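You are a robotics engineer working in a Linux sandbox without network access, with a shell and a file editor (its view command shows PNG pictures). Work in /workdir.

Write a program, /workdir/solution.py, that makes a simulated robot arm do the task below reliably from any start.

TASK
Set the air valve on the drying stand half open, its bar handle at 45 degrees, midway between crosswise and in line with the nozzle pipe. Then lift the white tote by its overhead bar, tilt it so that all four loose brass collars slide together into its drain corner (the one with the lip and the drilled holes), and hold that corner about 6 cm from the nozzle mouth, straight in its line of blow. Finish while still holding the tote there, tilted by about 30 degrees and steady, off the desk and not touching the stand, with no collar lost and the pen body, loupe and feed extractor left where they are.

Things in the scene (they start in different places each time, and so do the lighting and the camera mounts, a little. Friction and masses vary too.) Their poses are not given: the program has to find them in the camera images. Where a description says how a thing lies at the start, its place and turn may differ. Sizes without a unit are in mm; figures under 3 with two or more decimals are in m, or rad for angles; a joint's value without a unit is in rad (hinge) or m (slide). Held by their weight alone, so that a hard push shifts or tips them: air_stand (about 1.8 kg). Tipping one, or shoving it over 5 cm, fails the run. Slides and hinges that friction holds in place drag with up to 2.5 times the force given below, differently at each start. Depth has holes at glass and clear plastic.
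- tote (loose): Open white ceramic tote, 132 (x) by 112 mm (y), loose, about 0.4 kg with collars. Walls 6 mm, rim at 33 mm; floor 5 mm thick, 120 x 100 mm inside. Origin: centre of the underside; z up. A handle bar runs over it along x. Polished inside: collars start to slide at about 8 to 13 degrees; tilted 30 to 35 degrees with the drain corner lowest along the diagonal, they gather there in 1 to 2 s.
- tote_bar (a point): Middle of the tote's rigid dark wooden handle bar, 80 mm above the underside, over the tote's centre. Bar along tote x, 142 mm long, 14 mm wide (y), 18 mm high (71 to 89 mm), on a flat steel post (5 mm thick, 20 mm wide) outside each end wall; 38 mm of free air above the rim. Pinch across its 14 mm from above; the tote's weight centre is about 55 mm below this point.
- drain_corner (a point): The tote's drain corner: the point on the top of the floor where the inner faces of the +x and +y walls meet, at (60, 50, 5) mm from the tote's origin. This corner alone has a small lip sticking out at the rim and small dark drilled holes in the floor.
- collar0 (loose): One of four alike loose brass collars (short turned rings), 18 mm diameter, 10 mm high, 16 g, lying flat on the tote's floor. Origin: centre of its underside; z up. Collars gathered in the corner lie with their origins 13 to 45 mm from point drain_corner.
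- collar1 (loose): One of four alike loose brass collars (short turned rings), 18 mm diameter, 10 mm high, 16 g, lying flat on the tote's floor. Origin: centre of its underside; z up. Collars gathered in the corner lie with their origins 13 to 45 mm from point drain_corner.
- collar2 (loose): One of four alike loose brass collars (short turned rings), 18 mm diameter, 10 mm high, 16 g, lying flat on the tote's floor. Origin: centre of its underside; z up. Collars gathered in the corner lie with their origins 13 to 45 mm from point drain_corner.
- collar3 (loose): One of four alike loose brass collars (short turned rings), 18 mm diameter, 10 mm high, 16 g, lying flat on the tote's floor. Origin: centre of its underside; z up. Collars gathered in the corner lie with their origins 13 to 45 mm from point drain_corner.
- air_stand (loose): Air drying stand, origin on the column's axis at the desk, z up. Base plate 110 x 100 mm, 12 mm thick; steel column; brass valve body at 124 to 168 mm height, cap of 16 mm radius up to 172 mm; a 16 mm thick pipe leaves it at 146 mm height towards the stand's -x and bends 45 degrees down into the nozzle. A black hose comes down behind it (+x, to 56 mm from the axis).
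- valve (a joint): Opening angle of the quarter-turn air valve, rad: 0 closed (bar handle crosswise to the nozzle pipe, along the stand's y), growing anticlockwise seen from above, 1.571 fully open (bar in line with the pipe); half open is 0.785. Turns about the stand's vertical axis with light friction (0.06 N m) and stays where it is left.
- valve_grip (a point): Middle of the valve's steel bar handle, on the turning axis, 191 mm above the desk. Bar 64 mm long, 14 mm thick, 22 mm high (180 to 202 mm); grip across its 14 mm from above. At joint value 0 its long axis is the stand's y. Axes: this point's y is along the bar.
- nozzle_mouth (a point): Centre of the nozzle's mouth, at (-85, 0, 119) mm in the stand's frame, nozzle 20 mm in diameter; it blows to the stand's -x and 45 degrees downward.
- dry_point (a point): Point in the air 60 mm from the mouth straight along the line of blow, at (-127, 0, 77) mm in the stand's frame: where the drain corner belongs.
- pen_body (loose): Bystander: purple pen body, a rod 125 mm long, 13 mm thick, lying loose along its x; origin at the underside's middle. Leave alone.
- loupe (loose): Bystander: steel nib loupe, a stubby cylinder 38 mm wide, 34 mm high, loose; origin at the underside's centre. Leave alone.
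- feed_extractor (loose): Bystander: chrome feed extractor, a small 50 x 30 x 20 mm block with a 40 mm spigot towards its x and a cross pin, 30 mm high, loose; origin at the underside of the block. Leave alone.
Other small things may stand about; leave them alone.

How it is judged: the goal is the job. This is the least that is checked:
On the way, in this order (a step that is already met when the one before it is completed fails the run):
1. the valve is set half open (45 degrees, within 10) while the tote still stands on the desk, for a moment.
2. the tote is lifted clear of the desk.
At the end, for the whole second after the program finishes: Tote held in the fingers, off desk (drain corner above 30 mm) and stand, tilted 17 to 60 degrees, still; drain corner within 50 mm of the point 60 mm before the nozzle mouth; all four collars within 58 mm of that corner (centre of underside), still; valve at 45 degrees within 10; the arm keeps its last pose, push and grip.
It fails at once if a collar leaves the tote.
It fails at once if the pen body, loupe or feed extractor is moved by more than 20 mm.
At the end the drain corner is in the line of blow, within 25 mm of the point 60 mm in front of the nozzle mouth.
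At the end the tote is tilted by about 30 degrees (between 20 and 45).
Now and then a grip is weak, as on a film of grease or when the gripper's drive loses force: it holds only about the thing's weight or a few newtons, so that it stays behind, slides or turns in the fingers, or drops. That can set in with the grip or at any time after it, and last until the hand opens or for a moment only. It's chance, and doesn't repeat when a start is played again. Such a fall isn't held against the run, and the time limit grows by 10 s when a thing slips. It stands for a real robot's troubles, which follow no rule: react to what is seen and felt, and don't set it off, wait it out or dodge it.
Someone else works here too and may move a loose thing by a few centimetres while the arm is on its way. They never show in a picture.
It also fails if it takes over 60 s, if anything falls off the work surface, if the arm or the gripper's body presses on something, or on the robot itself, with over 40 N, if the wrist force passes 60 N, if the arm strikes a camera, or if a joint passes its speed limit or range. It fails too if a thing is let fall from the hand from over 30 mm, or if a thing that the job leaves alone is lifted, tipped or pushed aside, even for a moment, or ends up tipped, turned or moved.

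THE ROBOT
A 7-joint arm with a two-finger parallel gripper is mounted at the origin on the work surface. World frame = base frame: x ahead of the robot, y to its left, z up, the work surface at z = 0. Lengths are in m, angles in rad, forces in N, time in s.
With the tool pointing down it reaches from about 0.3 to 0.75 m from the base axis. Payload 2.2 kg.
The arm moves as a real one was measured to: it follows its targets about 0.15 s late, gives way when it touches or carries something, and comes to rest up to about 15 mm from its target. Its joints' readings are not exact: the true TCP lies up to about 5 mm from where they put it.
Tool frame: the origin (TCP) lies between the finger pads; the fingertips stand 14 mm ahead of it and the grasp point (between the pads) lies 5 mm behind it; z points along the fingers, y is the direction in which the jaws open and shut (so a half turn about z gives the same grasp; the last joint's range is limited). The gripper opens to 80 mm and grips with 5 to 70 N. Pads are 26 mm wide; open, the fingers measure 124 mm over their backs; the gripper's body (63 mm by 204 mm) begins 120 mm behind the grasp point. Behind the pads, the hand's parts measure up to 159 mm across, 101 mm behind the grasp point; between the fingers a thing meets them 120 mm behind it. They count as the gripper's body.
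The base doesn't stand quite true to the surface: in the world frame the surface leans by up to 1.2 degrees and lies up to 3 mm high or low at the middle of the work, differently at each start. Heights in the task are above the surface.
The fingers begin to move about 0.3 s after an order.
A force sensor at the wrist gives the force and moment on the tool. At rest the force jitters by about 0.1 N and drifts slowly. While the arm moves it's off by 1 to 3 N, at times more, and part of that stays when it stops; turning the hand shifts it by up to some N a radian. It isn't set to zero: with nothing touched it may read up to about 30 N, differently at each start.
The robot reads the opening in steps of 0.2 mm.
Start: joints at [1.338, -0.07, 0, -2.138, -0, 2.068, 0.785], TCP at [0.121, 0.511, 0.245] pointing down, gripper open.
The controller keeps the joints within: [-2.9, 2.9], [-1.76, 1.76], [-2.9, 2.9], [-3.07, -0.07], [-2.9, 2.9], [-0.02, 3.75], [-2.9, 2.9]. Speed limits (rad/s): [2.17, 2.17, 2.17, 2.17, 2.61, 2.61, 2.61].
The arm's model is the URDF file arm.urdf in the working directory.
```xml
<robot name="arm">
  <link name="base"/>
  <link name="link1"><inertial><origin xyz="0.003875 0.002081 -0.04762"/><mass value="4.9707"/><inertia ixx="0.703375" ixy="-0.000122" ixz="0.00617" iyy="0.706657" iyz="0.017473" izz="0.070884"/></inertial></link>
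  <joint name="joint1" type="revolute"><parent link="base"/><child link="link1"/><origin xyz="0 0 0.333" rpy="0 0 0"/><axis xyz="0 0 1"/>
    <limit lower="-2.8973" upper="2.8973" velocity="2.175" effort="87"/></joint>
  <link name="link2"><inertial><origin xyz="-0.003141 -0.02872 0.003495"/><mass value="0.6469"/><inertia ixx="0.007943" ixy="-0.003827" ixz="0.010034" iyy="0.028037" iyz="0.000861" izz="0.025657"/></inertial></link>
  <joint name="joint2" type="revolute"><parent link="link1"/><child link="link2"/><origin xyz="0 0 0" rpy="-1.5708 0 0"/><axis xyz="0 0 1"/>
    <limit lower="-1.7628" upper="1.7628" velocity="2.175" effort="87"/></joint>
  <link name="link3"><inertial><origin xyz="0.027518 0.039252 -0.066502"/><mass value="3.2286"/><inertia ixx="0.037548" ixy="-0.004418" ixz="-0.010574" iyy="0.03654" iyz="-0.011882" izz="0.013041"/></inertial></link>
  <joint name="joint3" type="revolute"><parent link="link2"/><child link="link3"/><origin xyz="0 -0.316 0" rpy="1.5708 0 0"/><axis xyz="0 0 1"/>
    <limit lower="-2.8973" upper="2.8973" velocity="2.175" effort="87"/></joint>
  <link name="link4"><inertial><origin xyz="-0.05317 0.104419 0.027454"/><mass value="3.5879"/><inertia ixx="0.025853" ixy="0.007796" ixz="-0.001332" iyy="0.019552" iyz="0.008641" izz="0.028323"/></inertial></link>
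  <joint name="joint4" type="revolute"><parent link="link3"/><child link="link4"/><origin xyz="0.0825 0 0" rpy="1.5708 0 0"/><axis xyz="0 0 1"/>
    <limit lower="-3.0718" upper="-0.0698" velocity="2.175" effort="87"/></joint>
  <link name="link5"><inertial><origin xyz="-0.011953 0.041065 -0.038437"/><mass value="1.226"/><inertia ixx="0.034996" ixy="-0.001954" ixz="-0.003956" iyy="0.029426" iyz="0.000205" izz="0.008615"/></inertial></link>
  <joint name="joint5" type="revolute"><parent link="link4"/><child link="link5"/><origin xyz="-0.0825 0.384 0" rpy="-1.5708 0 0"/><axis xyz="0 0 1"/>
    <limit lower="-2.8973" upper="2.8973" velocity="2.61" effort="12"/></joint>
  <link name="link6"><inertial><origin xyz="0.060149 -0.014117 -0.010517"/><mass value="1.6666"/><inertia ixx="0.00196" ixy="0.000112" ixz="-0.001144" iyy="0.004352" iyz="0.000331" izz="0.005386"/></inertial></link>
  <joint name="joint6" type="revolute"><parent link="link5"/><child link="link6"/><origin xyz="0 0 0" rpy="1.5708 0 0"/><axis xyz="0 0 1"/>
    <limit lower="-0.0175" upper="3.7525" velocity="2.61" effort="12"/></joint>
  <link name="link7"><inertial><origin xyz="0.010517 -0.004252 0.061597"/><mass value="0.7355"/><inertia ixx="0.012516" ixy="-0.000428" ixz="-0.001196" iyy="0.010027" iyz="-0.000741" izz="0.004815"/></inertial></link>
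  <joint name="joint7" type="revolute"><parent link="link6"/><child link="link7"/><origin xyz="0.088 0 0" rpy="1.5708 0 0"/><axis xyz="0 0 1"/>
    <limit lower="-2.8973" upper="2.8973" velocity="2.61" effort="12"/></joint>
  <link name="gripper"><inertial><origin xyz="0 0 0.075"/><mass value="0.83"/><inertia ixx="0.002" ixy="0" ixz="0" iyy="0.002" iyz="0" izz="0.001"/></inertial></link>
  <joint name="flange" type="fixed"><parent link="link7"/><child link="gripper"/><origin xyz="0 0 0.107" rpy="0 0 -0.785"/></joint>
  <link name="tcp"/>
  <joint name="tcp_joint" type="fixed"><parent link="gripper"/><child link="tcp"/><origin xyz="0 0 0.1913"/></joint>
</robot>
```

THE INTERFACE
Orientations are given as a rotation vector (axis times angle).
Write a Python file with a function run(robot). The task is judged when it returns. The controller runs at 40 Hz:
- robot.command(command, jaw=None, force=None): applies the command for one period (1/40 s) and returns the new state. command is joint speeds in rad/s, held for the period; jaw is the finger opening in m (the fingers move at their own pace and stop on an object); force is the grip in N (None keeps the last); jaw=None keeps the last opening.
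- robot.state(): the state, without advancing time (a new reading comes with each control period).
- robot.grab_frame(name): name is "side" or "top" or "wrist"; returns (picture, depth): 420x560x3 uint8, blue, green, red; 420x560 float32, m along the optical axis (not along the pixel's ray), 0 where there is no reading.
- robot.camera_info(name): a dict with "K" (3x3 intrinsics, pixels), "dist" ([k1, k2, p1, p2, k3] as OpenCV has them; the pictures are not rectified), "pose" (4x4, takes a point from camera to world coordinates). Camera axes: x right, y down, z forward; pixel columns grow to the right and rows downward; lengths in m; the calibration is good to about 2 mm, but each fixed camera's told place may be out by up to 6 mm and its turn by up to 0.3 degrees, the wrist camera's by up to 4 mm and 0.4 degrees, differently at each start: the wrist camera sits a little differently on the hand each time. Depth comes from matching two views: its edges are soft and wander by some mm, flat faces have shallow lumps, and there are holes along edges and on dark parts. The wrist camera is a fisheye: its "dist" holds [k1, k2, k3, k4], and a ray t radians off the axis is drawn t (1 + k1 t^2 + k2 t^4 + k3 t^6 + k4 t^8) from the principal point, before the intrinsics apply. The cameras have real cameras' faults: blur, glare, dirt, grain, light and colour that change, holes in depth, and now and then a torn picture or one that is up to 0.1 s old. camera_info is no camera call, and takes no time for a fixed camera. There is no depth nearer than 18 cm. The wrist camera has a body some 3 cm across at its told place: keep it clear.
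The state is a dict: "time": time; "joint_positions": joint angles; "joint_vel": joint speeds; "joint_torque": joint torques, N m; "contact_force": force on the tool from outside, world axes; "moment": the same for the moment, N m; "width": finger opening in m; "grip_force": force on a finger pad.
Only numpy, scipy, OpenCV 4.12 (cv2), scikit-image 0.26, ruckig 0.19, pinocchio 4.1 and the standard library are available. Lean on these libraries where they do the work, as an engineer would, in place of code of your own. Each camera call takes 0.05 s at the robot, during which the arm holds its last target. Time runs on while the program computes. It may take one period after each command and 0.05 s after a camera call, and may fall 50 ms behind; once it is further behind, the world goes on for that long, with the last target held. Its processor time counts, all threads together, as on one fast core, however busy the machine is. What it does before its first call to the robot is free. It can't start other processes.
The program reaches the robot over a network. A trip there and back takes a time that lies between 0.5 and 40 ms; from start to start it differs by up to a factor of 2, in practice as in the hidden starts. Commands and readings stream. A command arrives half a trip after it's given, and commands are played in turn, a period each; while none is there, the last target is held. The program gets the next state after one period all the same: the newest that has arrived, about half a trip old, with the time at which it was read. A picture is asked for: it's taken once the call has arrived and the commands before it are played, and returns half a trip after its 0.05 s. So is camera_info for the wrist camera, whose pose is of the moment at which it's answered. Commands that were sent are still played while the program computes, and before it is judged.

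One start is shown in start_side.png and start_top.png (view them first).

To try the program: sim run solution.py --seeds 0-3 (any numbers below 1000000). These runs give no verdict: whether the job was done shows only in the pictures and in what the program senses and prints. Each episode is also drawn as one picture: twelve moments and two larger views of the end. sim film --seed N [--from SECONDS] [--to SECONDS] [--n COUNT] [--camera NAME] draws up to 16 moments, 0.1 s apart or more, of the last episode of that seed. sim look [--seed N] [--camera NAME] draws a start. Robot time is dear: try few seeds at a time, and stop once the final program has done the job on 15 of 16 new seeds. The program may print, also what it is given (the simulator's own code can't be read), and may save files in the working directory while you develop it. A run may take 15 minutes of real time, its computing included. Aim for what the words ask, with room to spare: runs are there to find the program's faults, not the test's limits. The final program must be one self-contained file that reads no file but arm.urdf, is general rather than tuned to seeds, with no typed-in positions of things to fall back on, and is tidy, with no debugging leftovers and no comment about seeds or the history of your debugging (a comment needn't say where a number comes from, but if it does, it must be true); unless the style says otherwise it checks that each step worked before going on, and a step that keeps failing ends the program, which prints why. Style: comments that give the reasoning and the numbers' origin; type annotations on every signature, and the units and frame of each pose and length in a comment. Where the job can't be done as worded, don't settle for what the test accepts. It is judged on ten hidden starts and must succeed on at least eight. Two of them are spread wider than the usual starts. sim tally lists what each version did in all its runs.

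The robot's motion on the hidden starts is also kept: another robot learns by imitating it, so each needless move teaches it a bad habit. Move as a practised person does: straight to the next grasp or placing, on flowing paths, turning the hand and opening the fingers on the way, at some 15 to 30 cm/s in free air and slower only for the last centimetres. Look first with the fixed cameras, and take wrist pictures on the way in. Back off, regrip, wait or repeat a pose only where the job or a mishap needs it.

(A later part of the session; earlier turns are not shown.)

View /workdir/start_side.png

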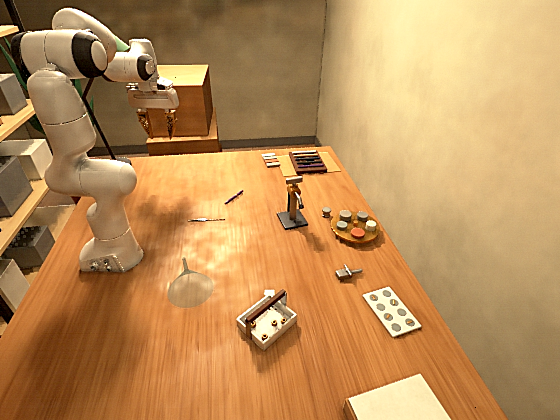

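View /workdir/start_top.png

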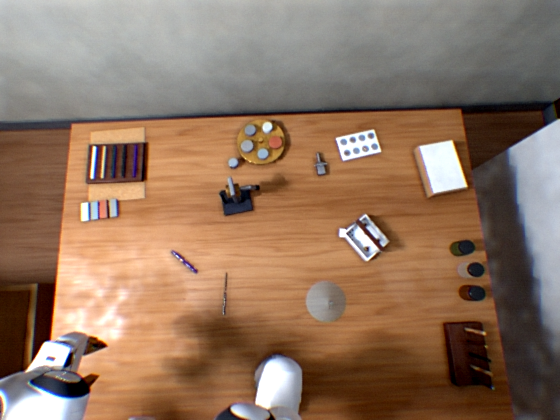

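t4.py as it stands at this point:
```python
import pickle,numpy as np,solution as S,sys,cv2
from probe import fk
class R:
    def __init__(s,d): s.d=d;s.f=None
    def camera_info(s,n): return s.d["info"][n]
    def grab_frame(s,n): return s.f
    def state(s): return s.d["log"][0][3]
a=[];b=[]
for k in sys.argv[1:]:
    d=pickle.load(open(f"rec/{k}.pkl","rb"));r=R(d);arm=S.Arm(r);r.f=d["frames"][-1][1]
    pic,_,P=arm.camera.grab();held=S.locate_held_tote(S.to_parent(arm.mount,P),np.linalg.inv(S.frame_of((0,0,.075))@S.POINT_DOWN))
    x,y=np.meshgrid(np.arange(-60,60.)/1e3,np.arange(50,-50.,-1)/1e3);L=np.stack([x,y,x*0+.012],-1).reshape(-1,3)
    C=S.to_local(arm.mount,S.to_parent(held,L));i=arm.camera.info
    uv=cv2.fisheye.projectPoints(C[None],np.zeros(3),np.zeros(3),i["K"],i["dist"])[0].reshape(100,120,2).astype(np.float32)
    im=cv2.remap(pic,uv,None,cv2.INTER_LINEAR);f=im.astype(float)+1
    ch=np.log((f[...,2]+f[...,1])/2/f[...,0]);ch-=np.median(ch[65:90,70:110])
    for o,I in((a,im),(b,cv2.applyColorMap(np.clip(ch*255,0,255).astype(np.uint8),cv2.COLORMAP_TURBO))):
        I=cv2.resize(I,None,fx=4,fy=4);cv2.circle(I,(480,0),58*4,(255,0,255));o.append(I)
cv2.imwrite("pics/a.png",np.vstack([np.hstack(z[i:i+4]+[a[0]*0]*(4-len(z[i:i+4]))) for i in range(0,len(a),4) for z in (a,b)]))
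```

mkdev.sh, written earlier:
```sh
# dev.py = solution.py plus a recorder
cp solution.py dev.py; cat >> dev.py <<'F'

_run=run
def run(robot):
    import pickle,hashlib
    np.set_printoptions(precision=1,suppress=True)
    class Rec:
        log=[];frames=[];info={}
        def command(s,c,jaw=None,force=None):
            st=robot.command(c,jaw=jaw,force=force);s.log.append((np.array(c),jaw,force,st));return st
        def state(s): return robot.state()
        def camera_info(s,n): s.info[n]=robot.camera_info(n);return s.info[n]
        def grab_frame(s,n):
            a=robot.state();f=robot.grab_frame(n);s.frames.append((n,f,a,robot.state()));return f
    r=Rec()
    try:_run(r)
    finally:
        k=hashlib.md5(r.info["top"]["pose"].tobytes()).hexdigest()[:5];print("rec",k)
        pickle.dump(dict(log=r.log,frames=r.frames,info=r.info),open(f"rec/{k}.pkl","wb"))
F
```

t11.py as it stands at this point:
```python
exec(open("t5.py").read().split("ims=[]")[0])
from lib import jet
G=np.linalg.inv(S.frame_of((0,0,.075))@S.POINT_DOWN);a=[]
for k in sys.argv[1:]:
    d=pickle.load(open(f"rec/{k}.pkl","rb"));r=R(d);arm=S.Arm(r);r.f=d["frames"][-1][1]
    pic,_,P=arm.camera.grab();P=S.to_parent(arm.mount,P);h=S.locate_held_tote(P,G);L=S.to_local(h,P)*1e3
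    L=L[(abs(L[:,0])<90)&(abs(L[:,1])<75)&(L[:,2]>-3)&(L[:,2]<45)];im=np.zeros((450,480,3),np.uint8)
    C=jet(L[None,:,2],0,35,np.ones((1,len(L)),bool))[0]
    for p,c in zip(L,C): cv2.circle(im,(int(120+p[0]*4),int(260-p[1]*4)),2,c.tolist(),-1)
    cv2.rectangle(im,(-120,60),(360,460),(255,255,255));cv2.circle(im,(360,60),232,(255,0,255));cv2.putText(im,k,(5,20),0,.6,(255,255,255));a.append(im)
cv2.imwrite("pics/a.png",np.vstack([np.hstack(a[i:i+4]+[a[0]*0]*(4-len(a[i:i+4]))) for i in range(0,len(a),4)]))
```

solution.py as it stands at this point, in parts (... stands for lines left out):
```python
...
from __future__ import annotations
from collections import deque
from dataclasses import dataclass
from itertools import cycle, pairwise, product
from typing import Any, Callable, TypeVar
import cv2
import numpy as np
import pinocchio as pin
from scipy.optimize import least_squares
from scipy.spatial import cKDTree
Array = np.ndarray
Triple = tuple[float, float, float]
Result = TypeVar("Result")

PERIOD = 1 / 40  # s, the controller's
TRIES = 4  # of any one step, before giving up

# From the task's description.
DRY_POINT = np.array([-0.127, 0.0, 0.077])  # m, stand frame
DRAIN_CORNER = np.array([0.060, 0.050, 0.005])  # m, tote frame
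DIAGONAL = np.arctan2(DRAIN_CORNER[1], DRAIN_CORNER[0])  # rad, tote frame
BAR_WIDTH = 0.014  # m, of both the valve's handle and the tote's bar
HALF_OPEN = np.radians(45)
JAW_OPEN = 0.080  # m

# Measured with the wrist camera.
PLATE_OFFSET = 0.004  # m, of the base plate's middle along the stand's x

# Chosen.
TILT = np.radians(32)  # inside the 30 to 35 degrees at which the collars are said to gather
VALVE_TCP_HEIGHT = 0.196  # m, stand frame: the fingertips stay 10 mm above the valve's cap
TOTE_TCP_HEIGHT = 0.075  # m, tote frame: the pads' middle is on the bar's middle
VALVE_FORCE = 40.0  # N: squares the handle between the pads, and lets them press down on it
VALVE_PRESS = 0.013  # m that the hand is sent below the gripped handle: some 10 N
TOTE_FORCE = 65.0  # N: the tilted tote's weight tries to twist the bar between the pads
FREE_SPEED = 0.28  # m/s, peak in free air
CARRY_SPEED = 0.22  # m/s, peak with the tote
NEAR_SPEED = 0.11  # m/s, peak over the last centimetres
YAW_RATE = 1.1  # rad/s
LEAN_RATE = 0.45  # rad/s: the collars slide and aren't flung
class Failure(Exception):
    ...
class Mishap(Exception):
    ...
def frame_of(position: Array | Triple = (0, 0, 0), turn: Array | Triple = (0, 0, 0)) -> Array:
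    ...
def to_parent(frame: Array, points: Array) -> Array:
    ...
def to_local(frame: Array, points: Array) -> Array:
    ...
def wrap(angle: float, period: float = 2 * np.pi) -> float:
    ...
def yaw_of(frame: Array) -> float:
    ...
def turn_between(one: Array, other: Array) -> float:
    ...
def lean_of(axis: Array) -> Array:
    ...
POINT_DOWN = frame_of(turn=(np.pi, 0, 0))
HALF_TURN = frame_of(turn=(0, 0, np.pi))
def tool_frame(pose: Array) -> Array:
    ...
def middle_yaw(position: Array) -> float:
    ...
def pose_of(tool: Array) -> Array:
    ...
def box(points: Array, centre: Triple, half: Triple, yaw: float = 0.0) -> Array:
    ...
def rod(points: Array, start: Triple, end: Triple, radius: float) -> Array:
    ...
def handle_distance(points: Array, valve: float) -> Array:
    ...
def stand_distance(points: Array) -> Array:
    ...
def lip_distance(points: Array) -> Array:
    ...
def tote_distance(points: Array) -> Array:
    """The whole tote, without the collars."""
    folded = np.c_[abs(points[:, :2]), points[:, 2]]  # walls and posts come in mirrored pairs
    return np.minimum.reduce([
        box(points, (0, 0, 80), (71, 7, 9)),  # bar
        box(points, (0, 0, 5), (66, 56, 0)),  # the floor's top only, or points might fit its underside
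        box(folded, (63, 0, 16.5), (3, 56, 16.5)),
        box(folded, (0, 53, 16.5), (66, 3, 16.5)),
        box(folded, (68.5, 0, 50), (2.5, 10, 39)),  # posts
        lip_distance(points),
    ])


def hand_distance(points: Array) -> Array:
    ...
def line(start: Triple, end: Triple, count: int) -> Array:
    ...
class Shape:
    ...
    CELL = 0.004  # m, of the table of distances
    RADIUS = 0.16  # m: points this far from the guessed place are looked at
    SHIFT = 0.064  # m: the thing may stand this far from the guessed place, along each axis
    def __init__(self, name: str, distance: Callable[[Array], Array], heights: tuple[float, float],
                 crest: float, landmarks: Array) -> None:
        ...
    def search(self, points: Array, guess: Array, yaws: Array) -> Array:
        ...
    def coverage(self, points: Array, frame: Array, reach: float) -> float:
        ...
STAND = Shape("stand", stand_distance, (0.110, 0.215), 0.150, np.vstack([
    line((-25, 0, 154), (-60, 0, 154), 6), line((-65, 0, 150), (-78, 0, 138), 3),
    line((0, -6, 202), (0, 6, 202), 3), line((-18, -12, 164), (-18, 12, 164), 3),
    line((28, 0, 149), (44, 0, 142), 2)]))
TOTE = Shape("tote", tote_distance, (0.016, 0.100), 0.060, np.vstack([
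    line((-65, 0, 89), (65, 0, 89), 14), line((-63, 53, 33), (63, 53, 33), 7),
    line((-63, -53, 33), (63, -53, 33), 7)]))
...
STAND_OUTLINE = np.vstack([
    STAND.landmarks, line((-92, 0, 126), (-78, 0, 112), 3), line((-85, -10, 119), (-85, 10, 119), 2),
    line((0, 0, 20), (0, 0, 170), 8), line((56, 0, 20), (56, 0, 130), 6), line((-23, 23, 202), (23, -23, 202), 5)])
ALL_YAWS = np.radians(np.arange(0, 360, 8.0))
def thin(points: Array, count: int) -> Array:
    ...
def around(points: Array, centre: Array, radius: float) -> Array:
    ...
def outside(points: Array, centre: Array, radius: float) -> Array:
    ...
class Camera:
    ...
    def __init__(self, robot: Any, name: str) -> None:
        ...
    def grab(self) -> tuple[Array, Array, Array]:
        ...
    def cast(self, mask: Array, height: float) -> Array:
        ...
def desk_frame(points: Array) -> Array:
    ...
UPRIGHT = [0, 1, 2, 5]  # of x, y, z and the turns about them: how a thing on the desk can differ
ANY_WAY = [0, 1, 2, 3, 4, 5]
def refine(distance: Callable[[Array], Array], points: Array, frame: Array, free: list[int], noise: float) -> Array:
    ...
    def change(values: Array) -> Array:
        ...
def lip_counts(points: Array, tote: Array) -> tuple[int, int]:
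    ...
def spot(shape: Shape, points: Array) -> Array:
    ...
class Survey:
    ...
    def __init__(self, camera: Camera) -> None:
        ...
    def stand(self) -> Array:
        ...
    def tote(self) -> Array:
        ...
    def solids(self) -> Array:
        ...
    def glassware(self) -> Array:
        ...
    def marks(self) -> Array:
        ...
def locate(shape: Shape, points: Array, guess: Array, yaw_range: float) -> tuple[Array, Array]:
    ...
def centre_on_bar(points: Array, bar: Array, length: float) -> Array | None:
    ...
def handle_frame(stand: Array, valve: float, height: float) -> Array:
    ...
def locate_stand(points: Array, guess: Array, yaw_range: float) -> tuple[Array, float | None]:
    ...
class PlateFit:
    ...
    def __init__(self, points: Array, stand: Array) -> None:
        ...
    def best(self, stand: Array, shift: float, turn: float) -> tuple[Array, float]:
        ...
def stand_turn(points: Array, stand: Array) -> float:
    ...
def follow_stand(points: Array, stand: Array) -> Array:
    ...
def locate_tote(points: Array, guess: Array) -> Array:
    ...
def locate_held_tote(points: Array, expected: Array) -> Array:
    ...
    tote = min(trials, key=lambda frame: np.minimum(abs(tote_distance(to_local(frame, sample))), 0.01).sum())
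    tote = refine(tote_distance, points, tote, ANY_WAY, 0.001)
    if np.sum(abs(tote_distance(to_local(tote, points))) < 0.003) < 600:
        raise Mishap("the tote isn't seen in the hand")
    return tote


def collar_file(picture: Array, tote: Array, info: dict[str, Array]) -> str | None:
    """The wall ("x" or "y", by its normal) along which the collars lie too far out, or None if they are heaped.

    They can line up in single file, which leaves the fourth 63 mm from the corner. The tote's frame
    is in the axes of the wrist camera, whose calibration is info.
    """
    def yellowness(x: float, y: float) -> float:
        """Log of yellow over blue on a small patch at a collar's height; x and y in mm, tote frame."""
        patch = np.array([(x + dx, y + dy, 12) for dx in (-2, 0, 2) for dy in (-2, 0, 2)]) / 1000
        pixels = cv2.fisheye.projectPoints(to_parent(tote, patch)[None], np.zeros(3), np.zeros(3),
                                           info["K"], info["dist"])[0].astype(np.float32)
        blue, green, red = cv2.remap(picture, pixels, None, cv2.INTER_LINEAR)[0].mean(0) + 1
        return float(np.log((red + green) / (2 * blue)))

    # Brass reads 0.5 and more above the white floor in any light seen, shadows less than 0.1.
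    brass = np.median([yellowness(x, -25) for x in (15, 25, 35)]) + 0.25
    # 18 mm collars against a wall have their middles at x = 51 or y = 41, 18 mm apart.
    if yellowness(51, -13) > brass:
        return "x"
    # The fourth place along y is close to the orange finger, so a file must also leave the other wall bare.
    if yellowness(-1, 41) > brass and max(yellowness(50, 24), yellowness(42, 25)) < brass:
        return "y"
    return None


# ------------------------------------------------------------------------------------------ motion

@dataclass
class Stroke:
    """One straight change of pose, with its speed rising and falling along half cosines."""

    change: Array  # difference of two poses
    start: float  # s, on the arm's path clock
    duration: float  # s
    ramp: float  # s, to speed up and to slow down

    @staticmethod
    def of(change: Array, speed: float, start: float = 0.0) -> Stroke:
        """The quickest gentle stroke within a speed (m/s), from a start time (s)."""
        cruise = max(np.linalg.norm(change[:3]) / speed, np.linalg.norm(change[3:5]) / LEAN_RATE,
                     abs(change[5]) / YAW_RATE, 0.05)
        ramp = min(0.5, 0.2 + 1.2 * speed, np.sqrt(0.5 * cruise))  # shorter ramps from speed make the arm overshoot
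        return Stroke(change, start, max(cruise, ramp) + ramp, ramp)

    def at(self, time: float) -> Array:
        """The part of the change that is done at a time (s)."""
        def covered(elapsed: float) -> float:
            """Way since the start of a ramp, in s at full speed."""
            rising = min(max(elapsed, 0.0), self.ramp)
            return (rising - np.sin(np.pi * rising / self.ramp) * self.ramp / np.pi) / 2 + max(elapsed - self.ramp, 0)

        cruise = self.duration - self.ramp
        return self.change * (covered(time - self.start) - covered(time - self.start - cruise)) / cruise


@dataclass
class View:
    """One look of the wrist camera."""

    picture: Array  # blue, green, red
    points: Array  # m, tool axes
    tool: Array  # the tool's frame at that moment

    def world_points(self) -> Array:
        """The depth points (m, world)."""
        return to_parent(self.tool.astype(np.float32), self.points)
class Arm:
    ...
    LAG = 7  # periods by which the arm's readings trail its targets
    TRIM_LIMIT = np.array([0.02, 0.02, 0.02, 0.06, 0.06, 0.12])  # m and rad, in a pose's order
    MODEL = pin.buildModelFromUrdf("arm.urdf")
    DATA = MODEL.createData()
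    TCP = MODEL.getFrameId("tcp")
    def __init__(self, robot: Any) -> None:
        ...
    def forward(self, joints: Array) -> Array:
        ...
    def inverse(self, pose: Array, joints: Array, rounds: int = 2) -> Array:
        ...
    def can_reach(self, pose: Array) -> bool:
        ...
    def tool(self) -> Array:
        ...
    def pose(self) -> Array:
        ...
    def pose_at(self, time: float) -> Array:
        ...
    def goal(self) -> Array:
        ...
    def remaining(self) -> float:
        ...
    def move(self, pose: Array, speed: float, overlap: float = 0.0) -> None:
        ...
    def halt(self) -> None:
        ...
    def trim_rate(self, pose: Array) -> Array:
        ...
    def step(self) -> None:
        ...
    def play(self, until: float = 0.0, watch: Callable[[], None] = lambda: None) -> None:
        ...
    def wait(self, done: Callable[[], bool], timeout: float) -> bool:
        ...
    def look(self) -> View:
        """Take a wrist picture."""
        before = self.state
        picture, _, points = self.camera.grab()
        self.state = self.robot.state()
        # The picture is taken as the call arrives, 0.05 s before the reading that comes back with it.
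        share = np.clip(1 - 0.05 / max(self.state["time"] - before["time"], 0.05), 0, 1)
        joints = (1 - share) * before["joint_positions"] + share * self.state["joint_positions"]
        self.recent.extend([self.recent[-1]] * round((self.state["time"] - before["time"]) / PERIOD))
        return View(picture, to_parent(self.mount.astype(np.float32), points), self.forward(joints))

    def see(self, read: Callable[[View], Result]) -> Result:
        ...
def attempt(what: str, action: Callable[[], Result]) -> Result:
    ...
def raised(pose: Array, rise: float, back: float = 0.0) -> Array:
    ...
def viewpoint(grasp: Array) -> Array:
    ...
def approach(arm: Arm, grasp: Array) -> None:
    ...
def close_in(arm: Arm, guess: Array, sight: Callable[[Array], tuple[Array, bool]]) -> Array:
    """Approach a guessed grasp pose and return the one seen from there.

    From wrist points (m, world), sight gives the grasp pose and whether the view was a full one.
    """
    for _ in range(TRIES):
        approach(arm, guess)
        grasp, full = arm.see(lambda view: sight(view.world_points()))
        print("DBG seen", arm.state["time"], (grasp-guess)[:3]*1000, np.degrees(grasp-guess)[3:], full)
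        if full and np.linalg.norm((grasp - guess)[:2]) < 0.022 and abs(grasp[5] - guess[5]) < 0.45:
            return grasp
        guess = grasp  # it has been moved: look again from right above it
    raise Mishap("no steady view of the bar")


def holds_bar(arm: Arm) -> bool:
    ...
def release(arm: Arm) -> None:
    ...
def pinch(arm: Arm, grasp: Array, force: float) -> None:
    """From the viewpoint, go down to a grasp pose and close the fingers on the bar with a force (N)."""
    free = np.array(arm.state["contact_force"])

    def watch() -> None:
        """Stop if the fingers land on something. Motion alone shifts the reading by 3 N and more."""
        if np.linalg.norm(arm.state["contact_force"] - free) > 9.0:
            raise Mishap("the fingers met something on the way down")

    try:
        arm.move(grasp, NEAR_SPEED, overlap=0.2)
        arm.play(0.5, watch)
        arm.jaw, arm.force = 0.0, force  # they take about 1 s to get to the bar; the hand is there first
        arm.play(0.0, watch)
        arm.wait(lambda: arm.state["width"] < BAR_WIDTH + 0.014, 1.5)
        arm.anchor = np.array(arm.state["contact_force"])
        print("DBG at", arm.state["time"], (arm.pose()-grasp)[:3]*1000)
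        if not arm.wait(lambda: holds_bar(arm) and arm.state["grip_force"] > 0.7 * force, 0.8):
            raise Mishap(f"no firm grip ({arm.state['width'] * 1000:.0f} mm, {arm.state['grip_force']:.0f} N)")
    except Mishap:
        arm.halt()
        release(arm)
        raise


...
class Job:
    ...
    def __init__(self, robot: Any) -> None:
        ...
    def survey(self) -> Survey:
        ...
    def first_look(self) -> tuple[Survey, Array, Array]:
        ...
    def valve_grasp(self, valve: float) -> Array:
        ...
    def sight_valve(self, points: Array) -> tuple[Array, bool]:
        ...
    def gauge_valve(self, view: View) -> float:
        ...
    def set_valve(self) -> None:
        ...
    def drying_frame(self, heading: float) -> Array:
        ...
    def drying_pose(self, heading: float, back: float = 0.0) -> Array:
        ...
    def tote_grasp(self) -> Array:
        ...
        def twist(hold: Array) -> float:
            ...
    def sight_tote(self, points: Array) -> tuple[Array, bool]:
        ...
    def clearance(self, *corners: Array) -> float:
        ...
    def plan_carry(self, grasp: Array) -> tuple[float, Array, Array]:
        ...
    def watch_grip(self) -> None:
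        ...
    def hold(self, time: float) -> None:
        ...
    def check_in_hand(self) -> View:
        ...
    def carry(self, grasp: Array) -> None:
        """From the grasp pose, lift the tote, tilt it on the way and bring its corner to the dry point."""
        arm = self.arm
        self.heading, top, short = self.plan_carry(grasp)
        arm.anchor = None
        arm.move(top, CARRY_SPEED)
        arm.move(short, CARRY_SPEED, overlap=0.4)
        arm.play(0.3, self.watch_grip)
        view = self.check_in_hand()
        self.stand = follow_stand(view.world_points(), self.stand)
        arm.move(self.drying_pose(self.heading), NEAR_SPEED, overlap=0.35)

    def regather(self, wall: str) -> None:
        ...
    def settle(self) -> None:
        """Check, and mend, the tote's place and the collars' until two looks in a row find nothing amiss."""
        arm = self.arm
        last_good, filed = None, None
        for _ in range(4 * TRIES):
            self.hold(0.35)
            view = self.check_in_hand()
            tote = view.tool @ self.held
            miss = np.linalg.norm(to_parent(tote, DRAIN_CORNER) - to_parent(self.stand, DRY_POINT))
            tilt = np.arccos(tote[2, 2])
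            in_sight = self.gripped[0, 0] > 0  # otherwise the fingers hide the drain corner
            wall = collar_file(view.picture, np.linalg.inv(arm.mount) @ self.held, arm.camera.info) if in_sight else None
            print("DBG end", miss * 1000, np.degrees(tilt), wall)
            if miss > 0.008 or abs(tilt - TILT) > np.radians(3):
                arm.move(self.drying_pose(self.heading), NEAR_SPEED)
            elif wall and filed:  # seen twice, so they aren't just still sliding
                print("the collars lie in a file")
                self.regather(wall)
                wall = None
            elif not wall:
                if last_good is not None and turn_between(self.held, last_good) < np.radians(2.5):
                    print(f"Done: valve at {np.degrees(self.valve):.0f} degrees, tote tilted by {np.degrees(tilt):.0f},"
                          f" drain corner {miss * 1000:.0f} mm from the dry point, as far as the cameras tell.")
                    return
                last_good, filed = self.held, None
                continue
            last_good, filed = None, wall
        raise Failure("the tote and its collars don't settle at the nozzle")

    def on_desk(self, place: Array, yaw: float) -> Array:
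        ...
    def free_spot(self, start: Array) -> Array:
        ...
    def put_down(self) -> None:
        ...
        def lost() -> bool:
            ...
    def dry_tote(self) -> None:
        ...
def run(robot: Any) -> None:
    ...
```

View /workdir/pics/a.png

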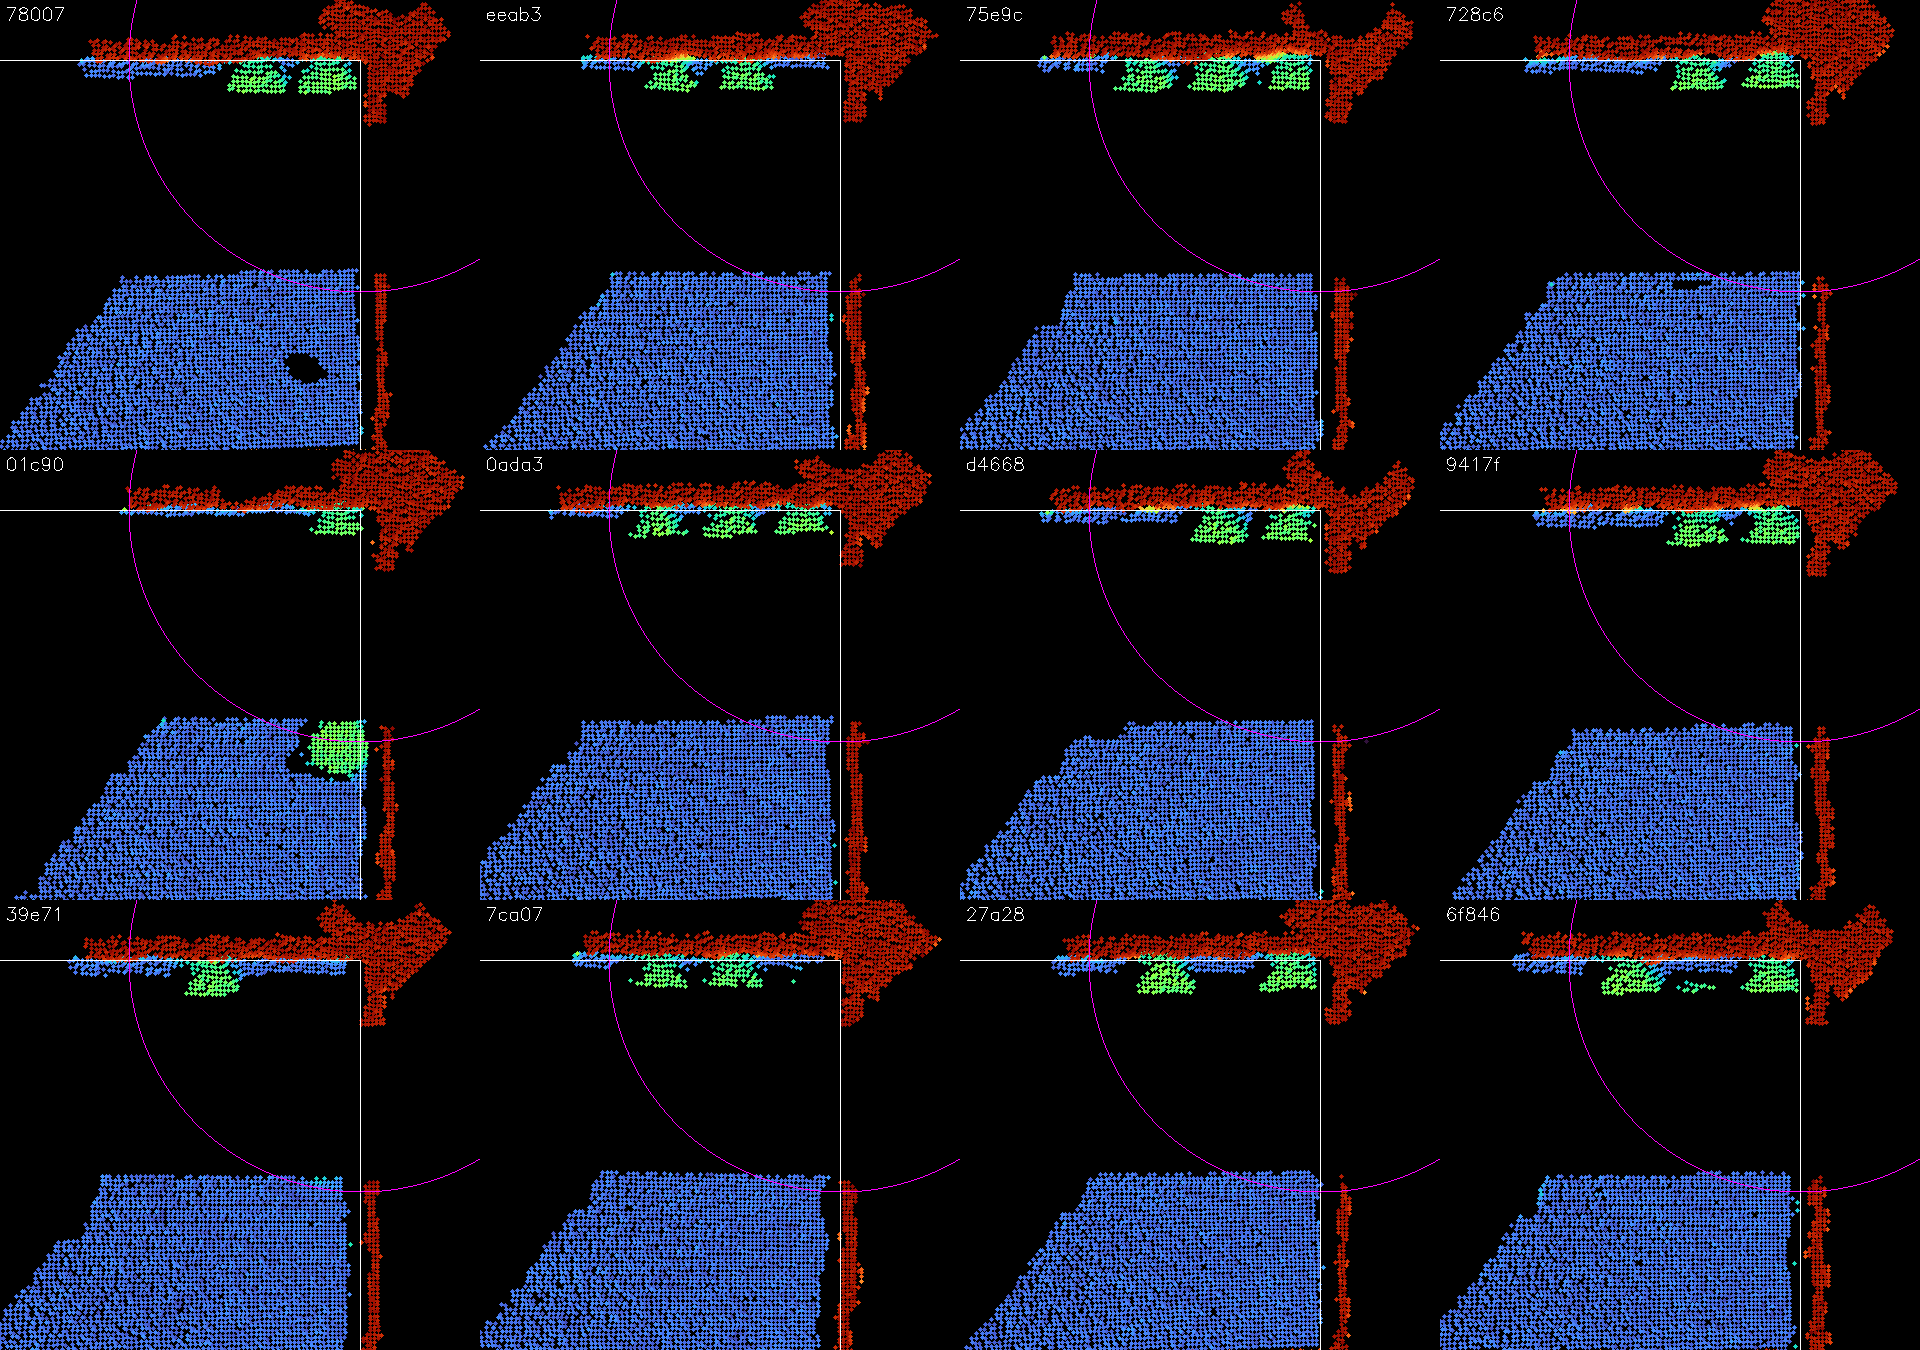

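```bash
cd /workdir; python - <<'E'
exec(open("ed.py").read())
between("def collar_file(","# ------------------------------------------------------------------------------------------ motion",'''def stray_wall(points: Array) -> str | None:
    """The wall ("x" or "y", by its normal) by which a collar lies too far out; points in m, tote frame.

    Collars may line up in single file, which leaves the fourth 63 mm from the corner. The bar and the
    fingers hide much of the floor, but not the fourth's place at either wall. The third's far edge is at 54 mm.
    """
    tops = points[(abs(points[:, 2] - 0.015) < 0.004) & (abs(points[:, 0]) < 0.057) & (abs(points[:, 1]) < 0.049)]
    far = outside(tops, DRAIN_CORNER, 0.0575)
    print("DBG stray", len(tops), len(far))
    if len(far) < 10:
        return None
    to_wall = DRAIN_CORNER[:2] - np.median(far[:, :2], 0)
    return "x" if to_wall[0] < to_wall[1] else "y"


''')
rep("box(folded, (63, 0, 16.5), (3, 56, 16.5)),","box(folded, (63, 0, 16.5), (2, 56, 16.5)),  # end walls, as thin as they show in depth")
rep("box(folded, (0, 53, 16.5), (66, 3, 16.5)),","box(folded, (0, 53, 16.5), (65, 3, 16.5)),  # side walls")
rep('''            in_sight = self.gripped[0, 0] > 0  # otherwise the fingers hide the drain corner
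            wall = collar_file(view.picture, np.linalg.inv(arm.mount) @ self.held, arm.camera.info) if in_sight else None
''','''            wall = stray_wall(to_local(self.held, view.points))
''')
rep("    picture: Array  # blue, green, red\n","")
rep("View(picture, to_parent","View(to_parent")
rep("        picture, _, points = self.camera.grab()","        points = self.camera.grab()[2]")
rep('''        if full and np.linalg.norm((grasp - guess)[:2]) < 0.022 and abs(grasp[5] - guess[5]) < 0.45:
            return grasp
        guess = grasp  # it has been moved: look again from right above it
''','''        if full:
            return grasp
        guess = grasp  # it has been moved partly out of sight: look again from right above it
''')
rep('''        arm.move(grasp, NEAR_SPEED, overlap=0.2)
''','''        change = viewpoint(grasp) - arm.goal()
        if np.linalg.norm(change[:2]) > 0.018 or abs(change[5]) > 0.35:  # the thing was moved: get over it first
            arm.move(viewpoint(grasp), NEAR_SPEED, overlap=0.2)
        arm.move(grasp, NEAR_SPEED, overlap=0.45)
''')
rep('''DIAGONAL = np.arctan2(DRAIN_CORNER[1], DRAIN_CORNER[0])  # rad, tote frame\n''','')
rep("VALVE_TCP_HEIGHT = ","DIAGONAL = np.radians(42.5)  # downhill, tote frame: between the floor's diagonal (40) and the corner's bisector\nVALVE_TCP_HEIGHT = ")
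save()
E
cat >> t11.py <<'E'
E
sed -i 's/L=S.to_local(h,P)\*1e3/L=S.to_local(h,P)*1e3;print(k,S.stray_wall(L\/1e3),S.to_parent(h,np.array([0,0,.075]))*1e3)/' t11.py; python t11.py 78007 eeab3 75e9c 728c6 01c90 0ada3 d4668 9417f 39e71 7ca07 27a28 6f846 | paste - -
cat > mkfault.sh <<'E'
sh mkdev.sh; python - "$@" <<'F'
import sys
s=open("dev.py").read();m=sys.argv[1]
s=s.replace("            st=robot.command(c,jaw=jaw,force=force);",'''            if s.t0 is None and s.log and s.log[-1][3]["grip_force"]>60: s.t0=s.log[-1][3]["time"]
            on=s.t0 is not None and not s.over and s.log[-1][3]["time"]>s.t0+%s
            if on and jaw>0.05: s.over=True;on=False
            if on: force=%s;jaw=%s
            st=robot.command(c,jaw=jaw,force=force)
            if on and %s: st=dict(st,grip_force=65.0)
            if on and jaw>0.01 and st["time"]>s.t0+%s+0.5: s.over=True
            '''%(sys.argv[2],{"drop":"65"}.get(m,"5"),{"drop":"0.02"}.get(m,"jaw"),m=="grease",sys.argv[2]))
s=s.replace("log=[];frames","t0=None;over=False;log=[];frames")
if m.startswith("file"):
    s=open("dev.py").read().replace("        arm.move(top, CARRY_SPEED)\n","        arm.move(top, CARRY_SPEED)\n        b=top.copy();a=np.radians(%s);b[3:5]=0.5*np.array([-np.sin(a),np.cos(a)]);b[2]+=.03;arm.move(b,CARRY_SPEED);arm.play();arm.wait(lambda:False,1)\n"%sys.argv[2])
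open("fault.py","w").write(s)
F
E
sh mkfault.sh filex 15; sim run fault.py --seeds 24 | grep -v drawn; python t4.py 01c90; cp pics/a.png pics/b.png
sh mkfault.sh filey 75; sim run fault.py --seeds 25 | grep -v drawn
sh mkfault.sh grease 1.5; sim run fault.py --seeds 22 | grep -v drawn
sh mkfault.sh drop 1.9; sim run fault.py --seeds 26 | grep -v drawn
```

```text
DBG stray 136 0	78007 None [-1.3 -0.2  1.8]
DBG stray 109 0	eeab3 None [-4.3  0.2  2.4]
DBG stray 172 0	75e9c None [-1.7  0.4  2.6]
DBG stray 112 0	728c6 None [-3.4  0.2  2.4]
DBG stray 135 77	01c90 x [-5.4 -3.6  1.6]
DBG stray 133 0	0ada3 None [-0.4 -3.1  2.4]
DBG stray 121 0	d4668 None [-4.9 -1.5  2.2]
DBG stray 132 0	9417f None [-2.8  2.1  1.3]
DBG stray 72 0	39e71 None [-2.4  0.9  1.3]
DBG stray 98 0	7ca07 None [-3.2 -0.3  1.9]
DBG stray 136 0	27a28 None [-4.4  1.9  0.7]
DBG stray 147 0	6f846 None [-1.   1.1  1.7]
seed 24: ran (26.27 s, 0.14 s of it while the program computed)
  peaks (forces smoothed over 0.04 s; joint_speed as a share of its limit): {'wrist_N': 14.43, 'joint_speed': 0.43}; upsets: ['air_stand was moved 35 mm at 1.9 s']
  printed:
    DBG seen 2.475 [-28.2 -20.6   2.9] [  0.2   0.2 -13. ] True
    DBG at 3.9 [-0.1 -0.4 -1.5]
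    DBG gauge 5.5833 0.7499029941045262 45.699605260382114 [-0.4 -0.4 11.6]
    DBG seen 8.9917 [  5.1 -11.1   2.9] [ 0.1 -0.3  1.6] True
    DBG at 10.2417 [ 3.  -1.5  0.9]
    DBG plan 0.02786488021837806 0.0 0.07 0.04
    DBG held 16.2 [-6.7 -3.7  1.4] 0.595498827331936
    DBG foot 0.014 0.04 [-6.1 -1.6]
    DBG held 17.3833 [-6.7 -3.5  1.5] 0.4887057407211983
    DBG stray 134 94
    DBG end 4.538995597889602 30.985569544521727 x
    DBG held 17.8167 [-6.6 -3.1  1.4] 1.4336682629797508
    DBG stray 151 112
    DBG end 0.4603441089537023 31.83105816302787 x
    the collars lie in a file
    DBG held 24.525 [-4.  -3.4  1.5] 0.5295168421288486
    DBG stray 127 1
    DBG end 2.6322658885894326 32.57451653077188 None
    DBG held 24.95 [-3.6 -3.5  1.6] 0.4290658416108344
    DBG stray 124 0
    DBG end 1.6148001529276605 32.25827995184294 None
    Done: valve at 46 degrees, tote tilted by 32, drain corner 2 mm from the dry point, as far as the cameras tell.
    rec 01c90
1 run
seed 25: ran (24.78 s, 0.12 s of it while the program computed)
  peaks (forces smoothed over 0.04 s; joint_speed as a share of its limit): {'wrist_N': 8.37, 'joint_speed': 0.43}
  printed:
    DBG seen 2.925 [-3.1  2.5  8.1] [ 0.3 -0.1 -1.6] True
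    DBG at 4.075 [ 2.1 -0.3 -2. ]
    DBG gauge 5.6417 0.2499615271769468 46.381950568424855 [-0.2 -0.9  7.4]
    DBG seen 8.5083 [-3.1  3.4  1.7] [ 0.3 -0.2 -1. ] True
    DBG at 9.7333 [ 1.4 -0.6  0.8]
    DBG plan 0.027754282634261978 0.0 0.07 0.04
    DBG held 14.6583 [-2.  -2.8  2.3] 0.7730913900884552
    DBG foot 0.026 0.0 [-9.6 -2.9]
    DBG held 15.8333 [-1.1 -3.   2.4] 0.38481269481425984
    DBG stray 180 43
    DBG end 4.397224246519331 31.21479387579035 y
    DBG held 16.275 [-1.8 -2.3  2.4] 0.4435821699338969
    DBG stray 176 37
    DBG end 0.5247552670628824 32.00722144270819 y
    the collars lie in a file
    DBG held 22.9667 [-2.2 -3.2  2.3] 0.5002925852278741
    DBG stray 100 0
    DBG end 7.3302204205397 33.12568430915297 None
    DBG held 23.4083 [-2.5 -2.9  2.3] 0.7460797377831437
    DBG stray 97 3
    DBG end 3.8676767785910537 32.232913729043915 None
    Done: valve at 46 degrees, tote tilted by 32, drain corner 4 mm from the dry point, as far as the cameras tell.
    rec 0ada3
1 run
seed 22: ran (19.0 s, 0.07 s of it while the program computed)
  peaks (forces smoothed over 0.04 s; joint_speed as a share of its limit): {'wrist_N': 10.33, 'joint_speed': 0.4}
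  printed:
    DBG seen 2.7083 [ 0.3 -3.4 -0.2] [-0.1  0.1 10.2] True
    DBG at 3.9083 [1.  0.6 1. ]
    DBG gauge 5.375 1.4249341790494852 45.04407279950335 [-0.2 -1.6  9.4]
    DBG seen 8.5083 [-1.5  3.3  2.1] [-0.   0.   1.7] True
    DBG at 9.7083 [ 2.3 -0.2  1.9]
    DBG plan 0.0276703239108241 0.0 0.07 0.04
    presenting the tote: the grip has gone weak
    DBG seen 12.2167 [-3.2  0.2 -0.3] [-0.1  0.   0.3] True
    DBG at 13.4167 [-1.   2.1  2.6]
    DBG plan 0.0276703239108241 0.0 0.07 0.04
    DBG held 16.0583 [-2.3  0.7  2.8] 0.5368168017030077
    DBG foot 0.033 0.01 [-4.4 -4.1]
    DBG held 17.2417 [-1.9  0.8  2.7] 0.5502227179821949
    DBG stray 191 0
    DBG end 4.681242675880648 31.885794304716633 None
    DBG held 17.6833 [-2.   0.6  2.7] 0.545498181516888
    DBG stray 181 0
    DBG end 2.0162197478730906 31.92444878460929 None
    Done: valve at 45 degrees, tote tilted by 32, drain corner 2 mm from the dry point, as far as the cameras tell.
    rec 75e9c
1 run
seed 26: ran (21.21 s, 0.05 s of it while the program computed)
  peaks (forces smoothed over 0.04 s; joint_speed as a share of its limit): {'wrist_N': 11.1, 'joint_speed': 0.36}
  printed:
    DBG seen 2.7583 [-0.9 -8.6  6.3] [ 0.2  0.3 17.8] True
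    DBG at 3.9083 [0.6 2.8 0.8]
    DBG gauge 5.275 0.5535418012484375 46.112241325515335 [-1.1 -1.  10.6]
    DBG seen 8.2667 [ 3.8 -0.   2.6] [-0.   0.1  2.8] True
    DBG at 9.4917 [ 4.1 -2.2  1.1]
    DBG plan 0.02766315106222738 0.0 0.07 0.04
    DBG held 11.9917 [-5.6 -1.2  2. ] 1.1880349867513087
    DBG foot 0.014 0.007 [-3.9 -3.1]
    presenting the tote: the bar is slipping from between the pads
    DBG seen 14.5417 [-36.1  60.7  -1.7] [ 0.3  0.5 13.6] True
    DBG at 16.2667 [ 2.8  4.  -3.1]
    DBG plan 0.0182546014845767 0.0 0.07 0.04
    DBG held 18.3083 [-3.4 -1.3 -4.5] 0.736257061357045
    DBG foot 0.008 0.026 [-2.  -3.3]
    DBG held 19.45 [-3.  -1.3 -4.6] 1.1360218846075576
    DBG stray 83 0
    DBG end 4.999511397492139 33.321643883708035 None
    DBG held 19.8917 [-2.6 -1.4 -4.7] 1.0368167553473457
    DBG stray 86 0
    DBG end 4.116918389141429 33.16749640527782 None
    Done: valve at 46 degrees, tote tilted by 33, drain corner 4 mm from the dry point, as far as the cameras tell.
    rec d4668
1 run
```

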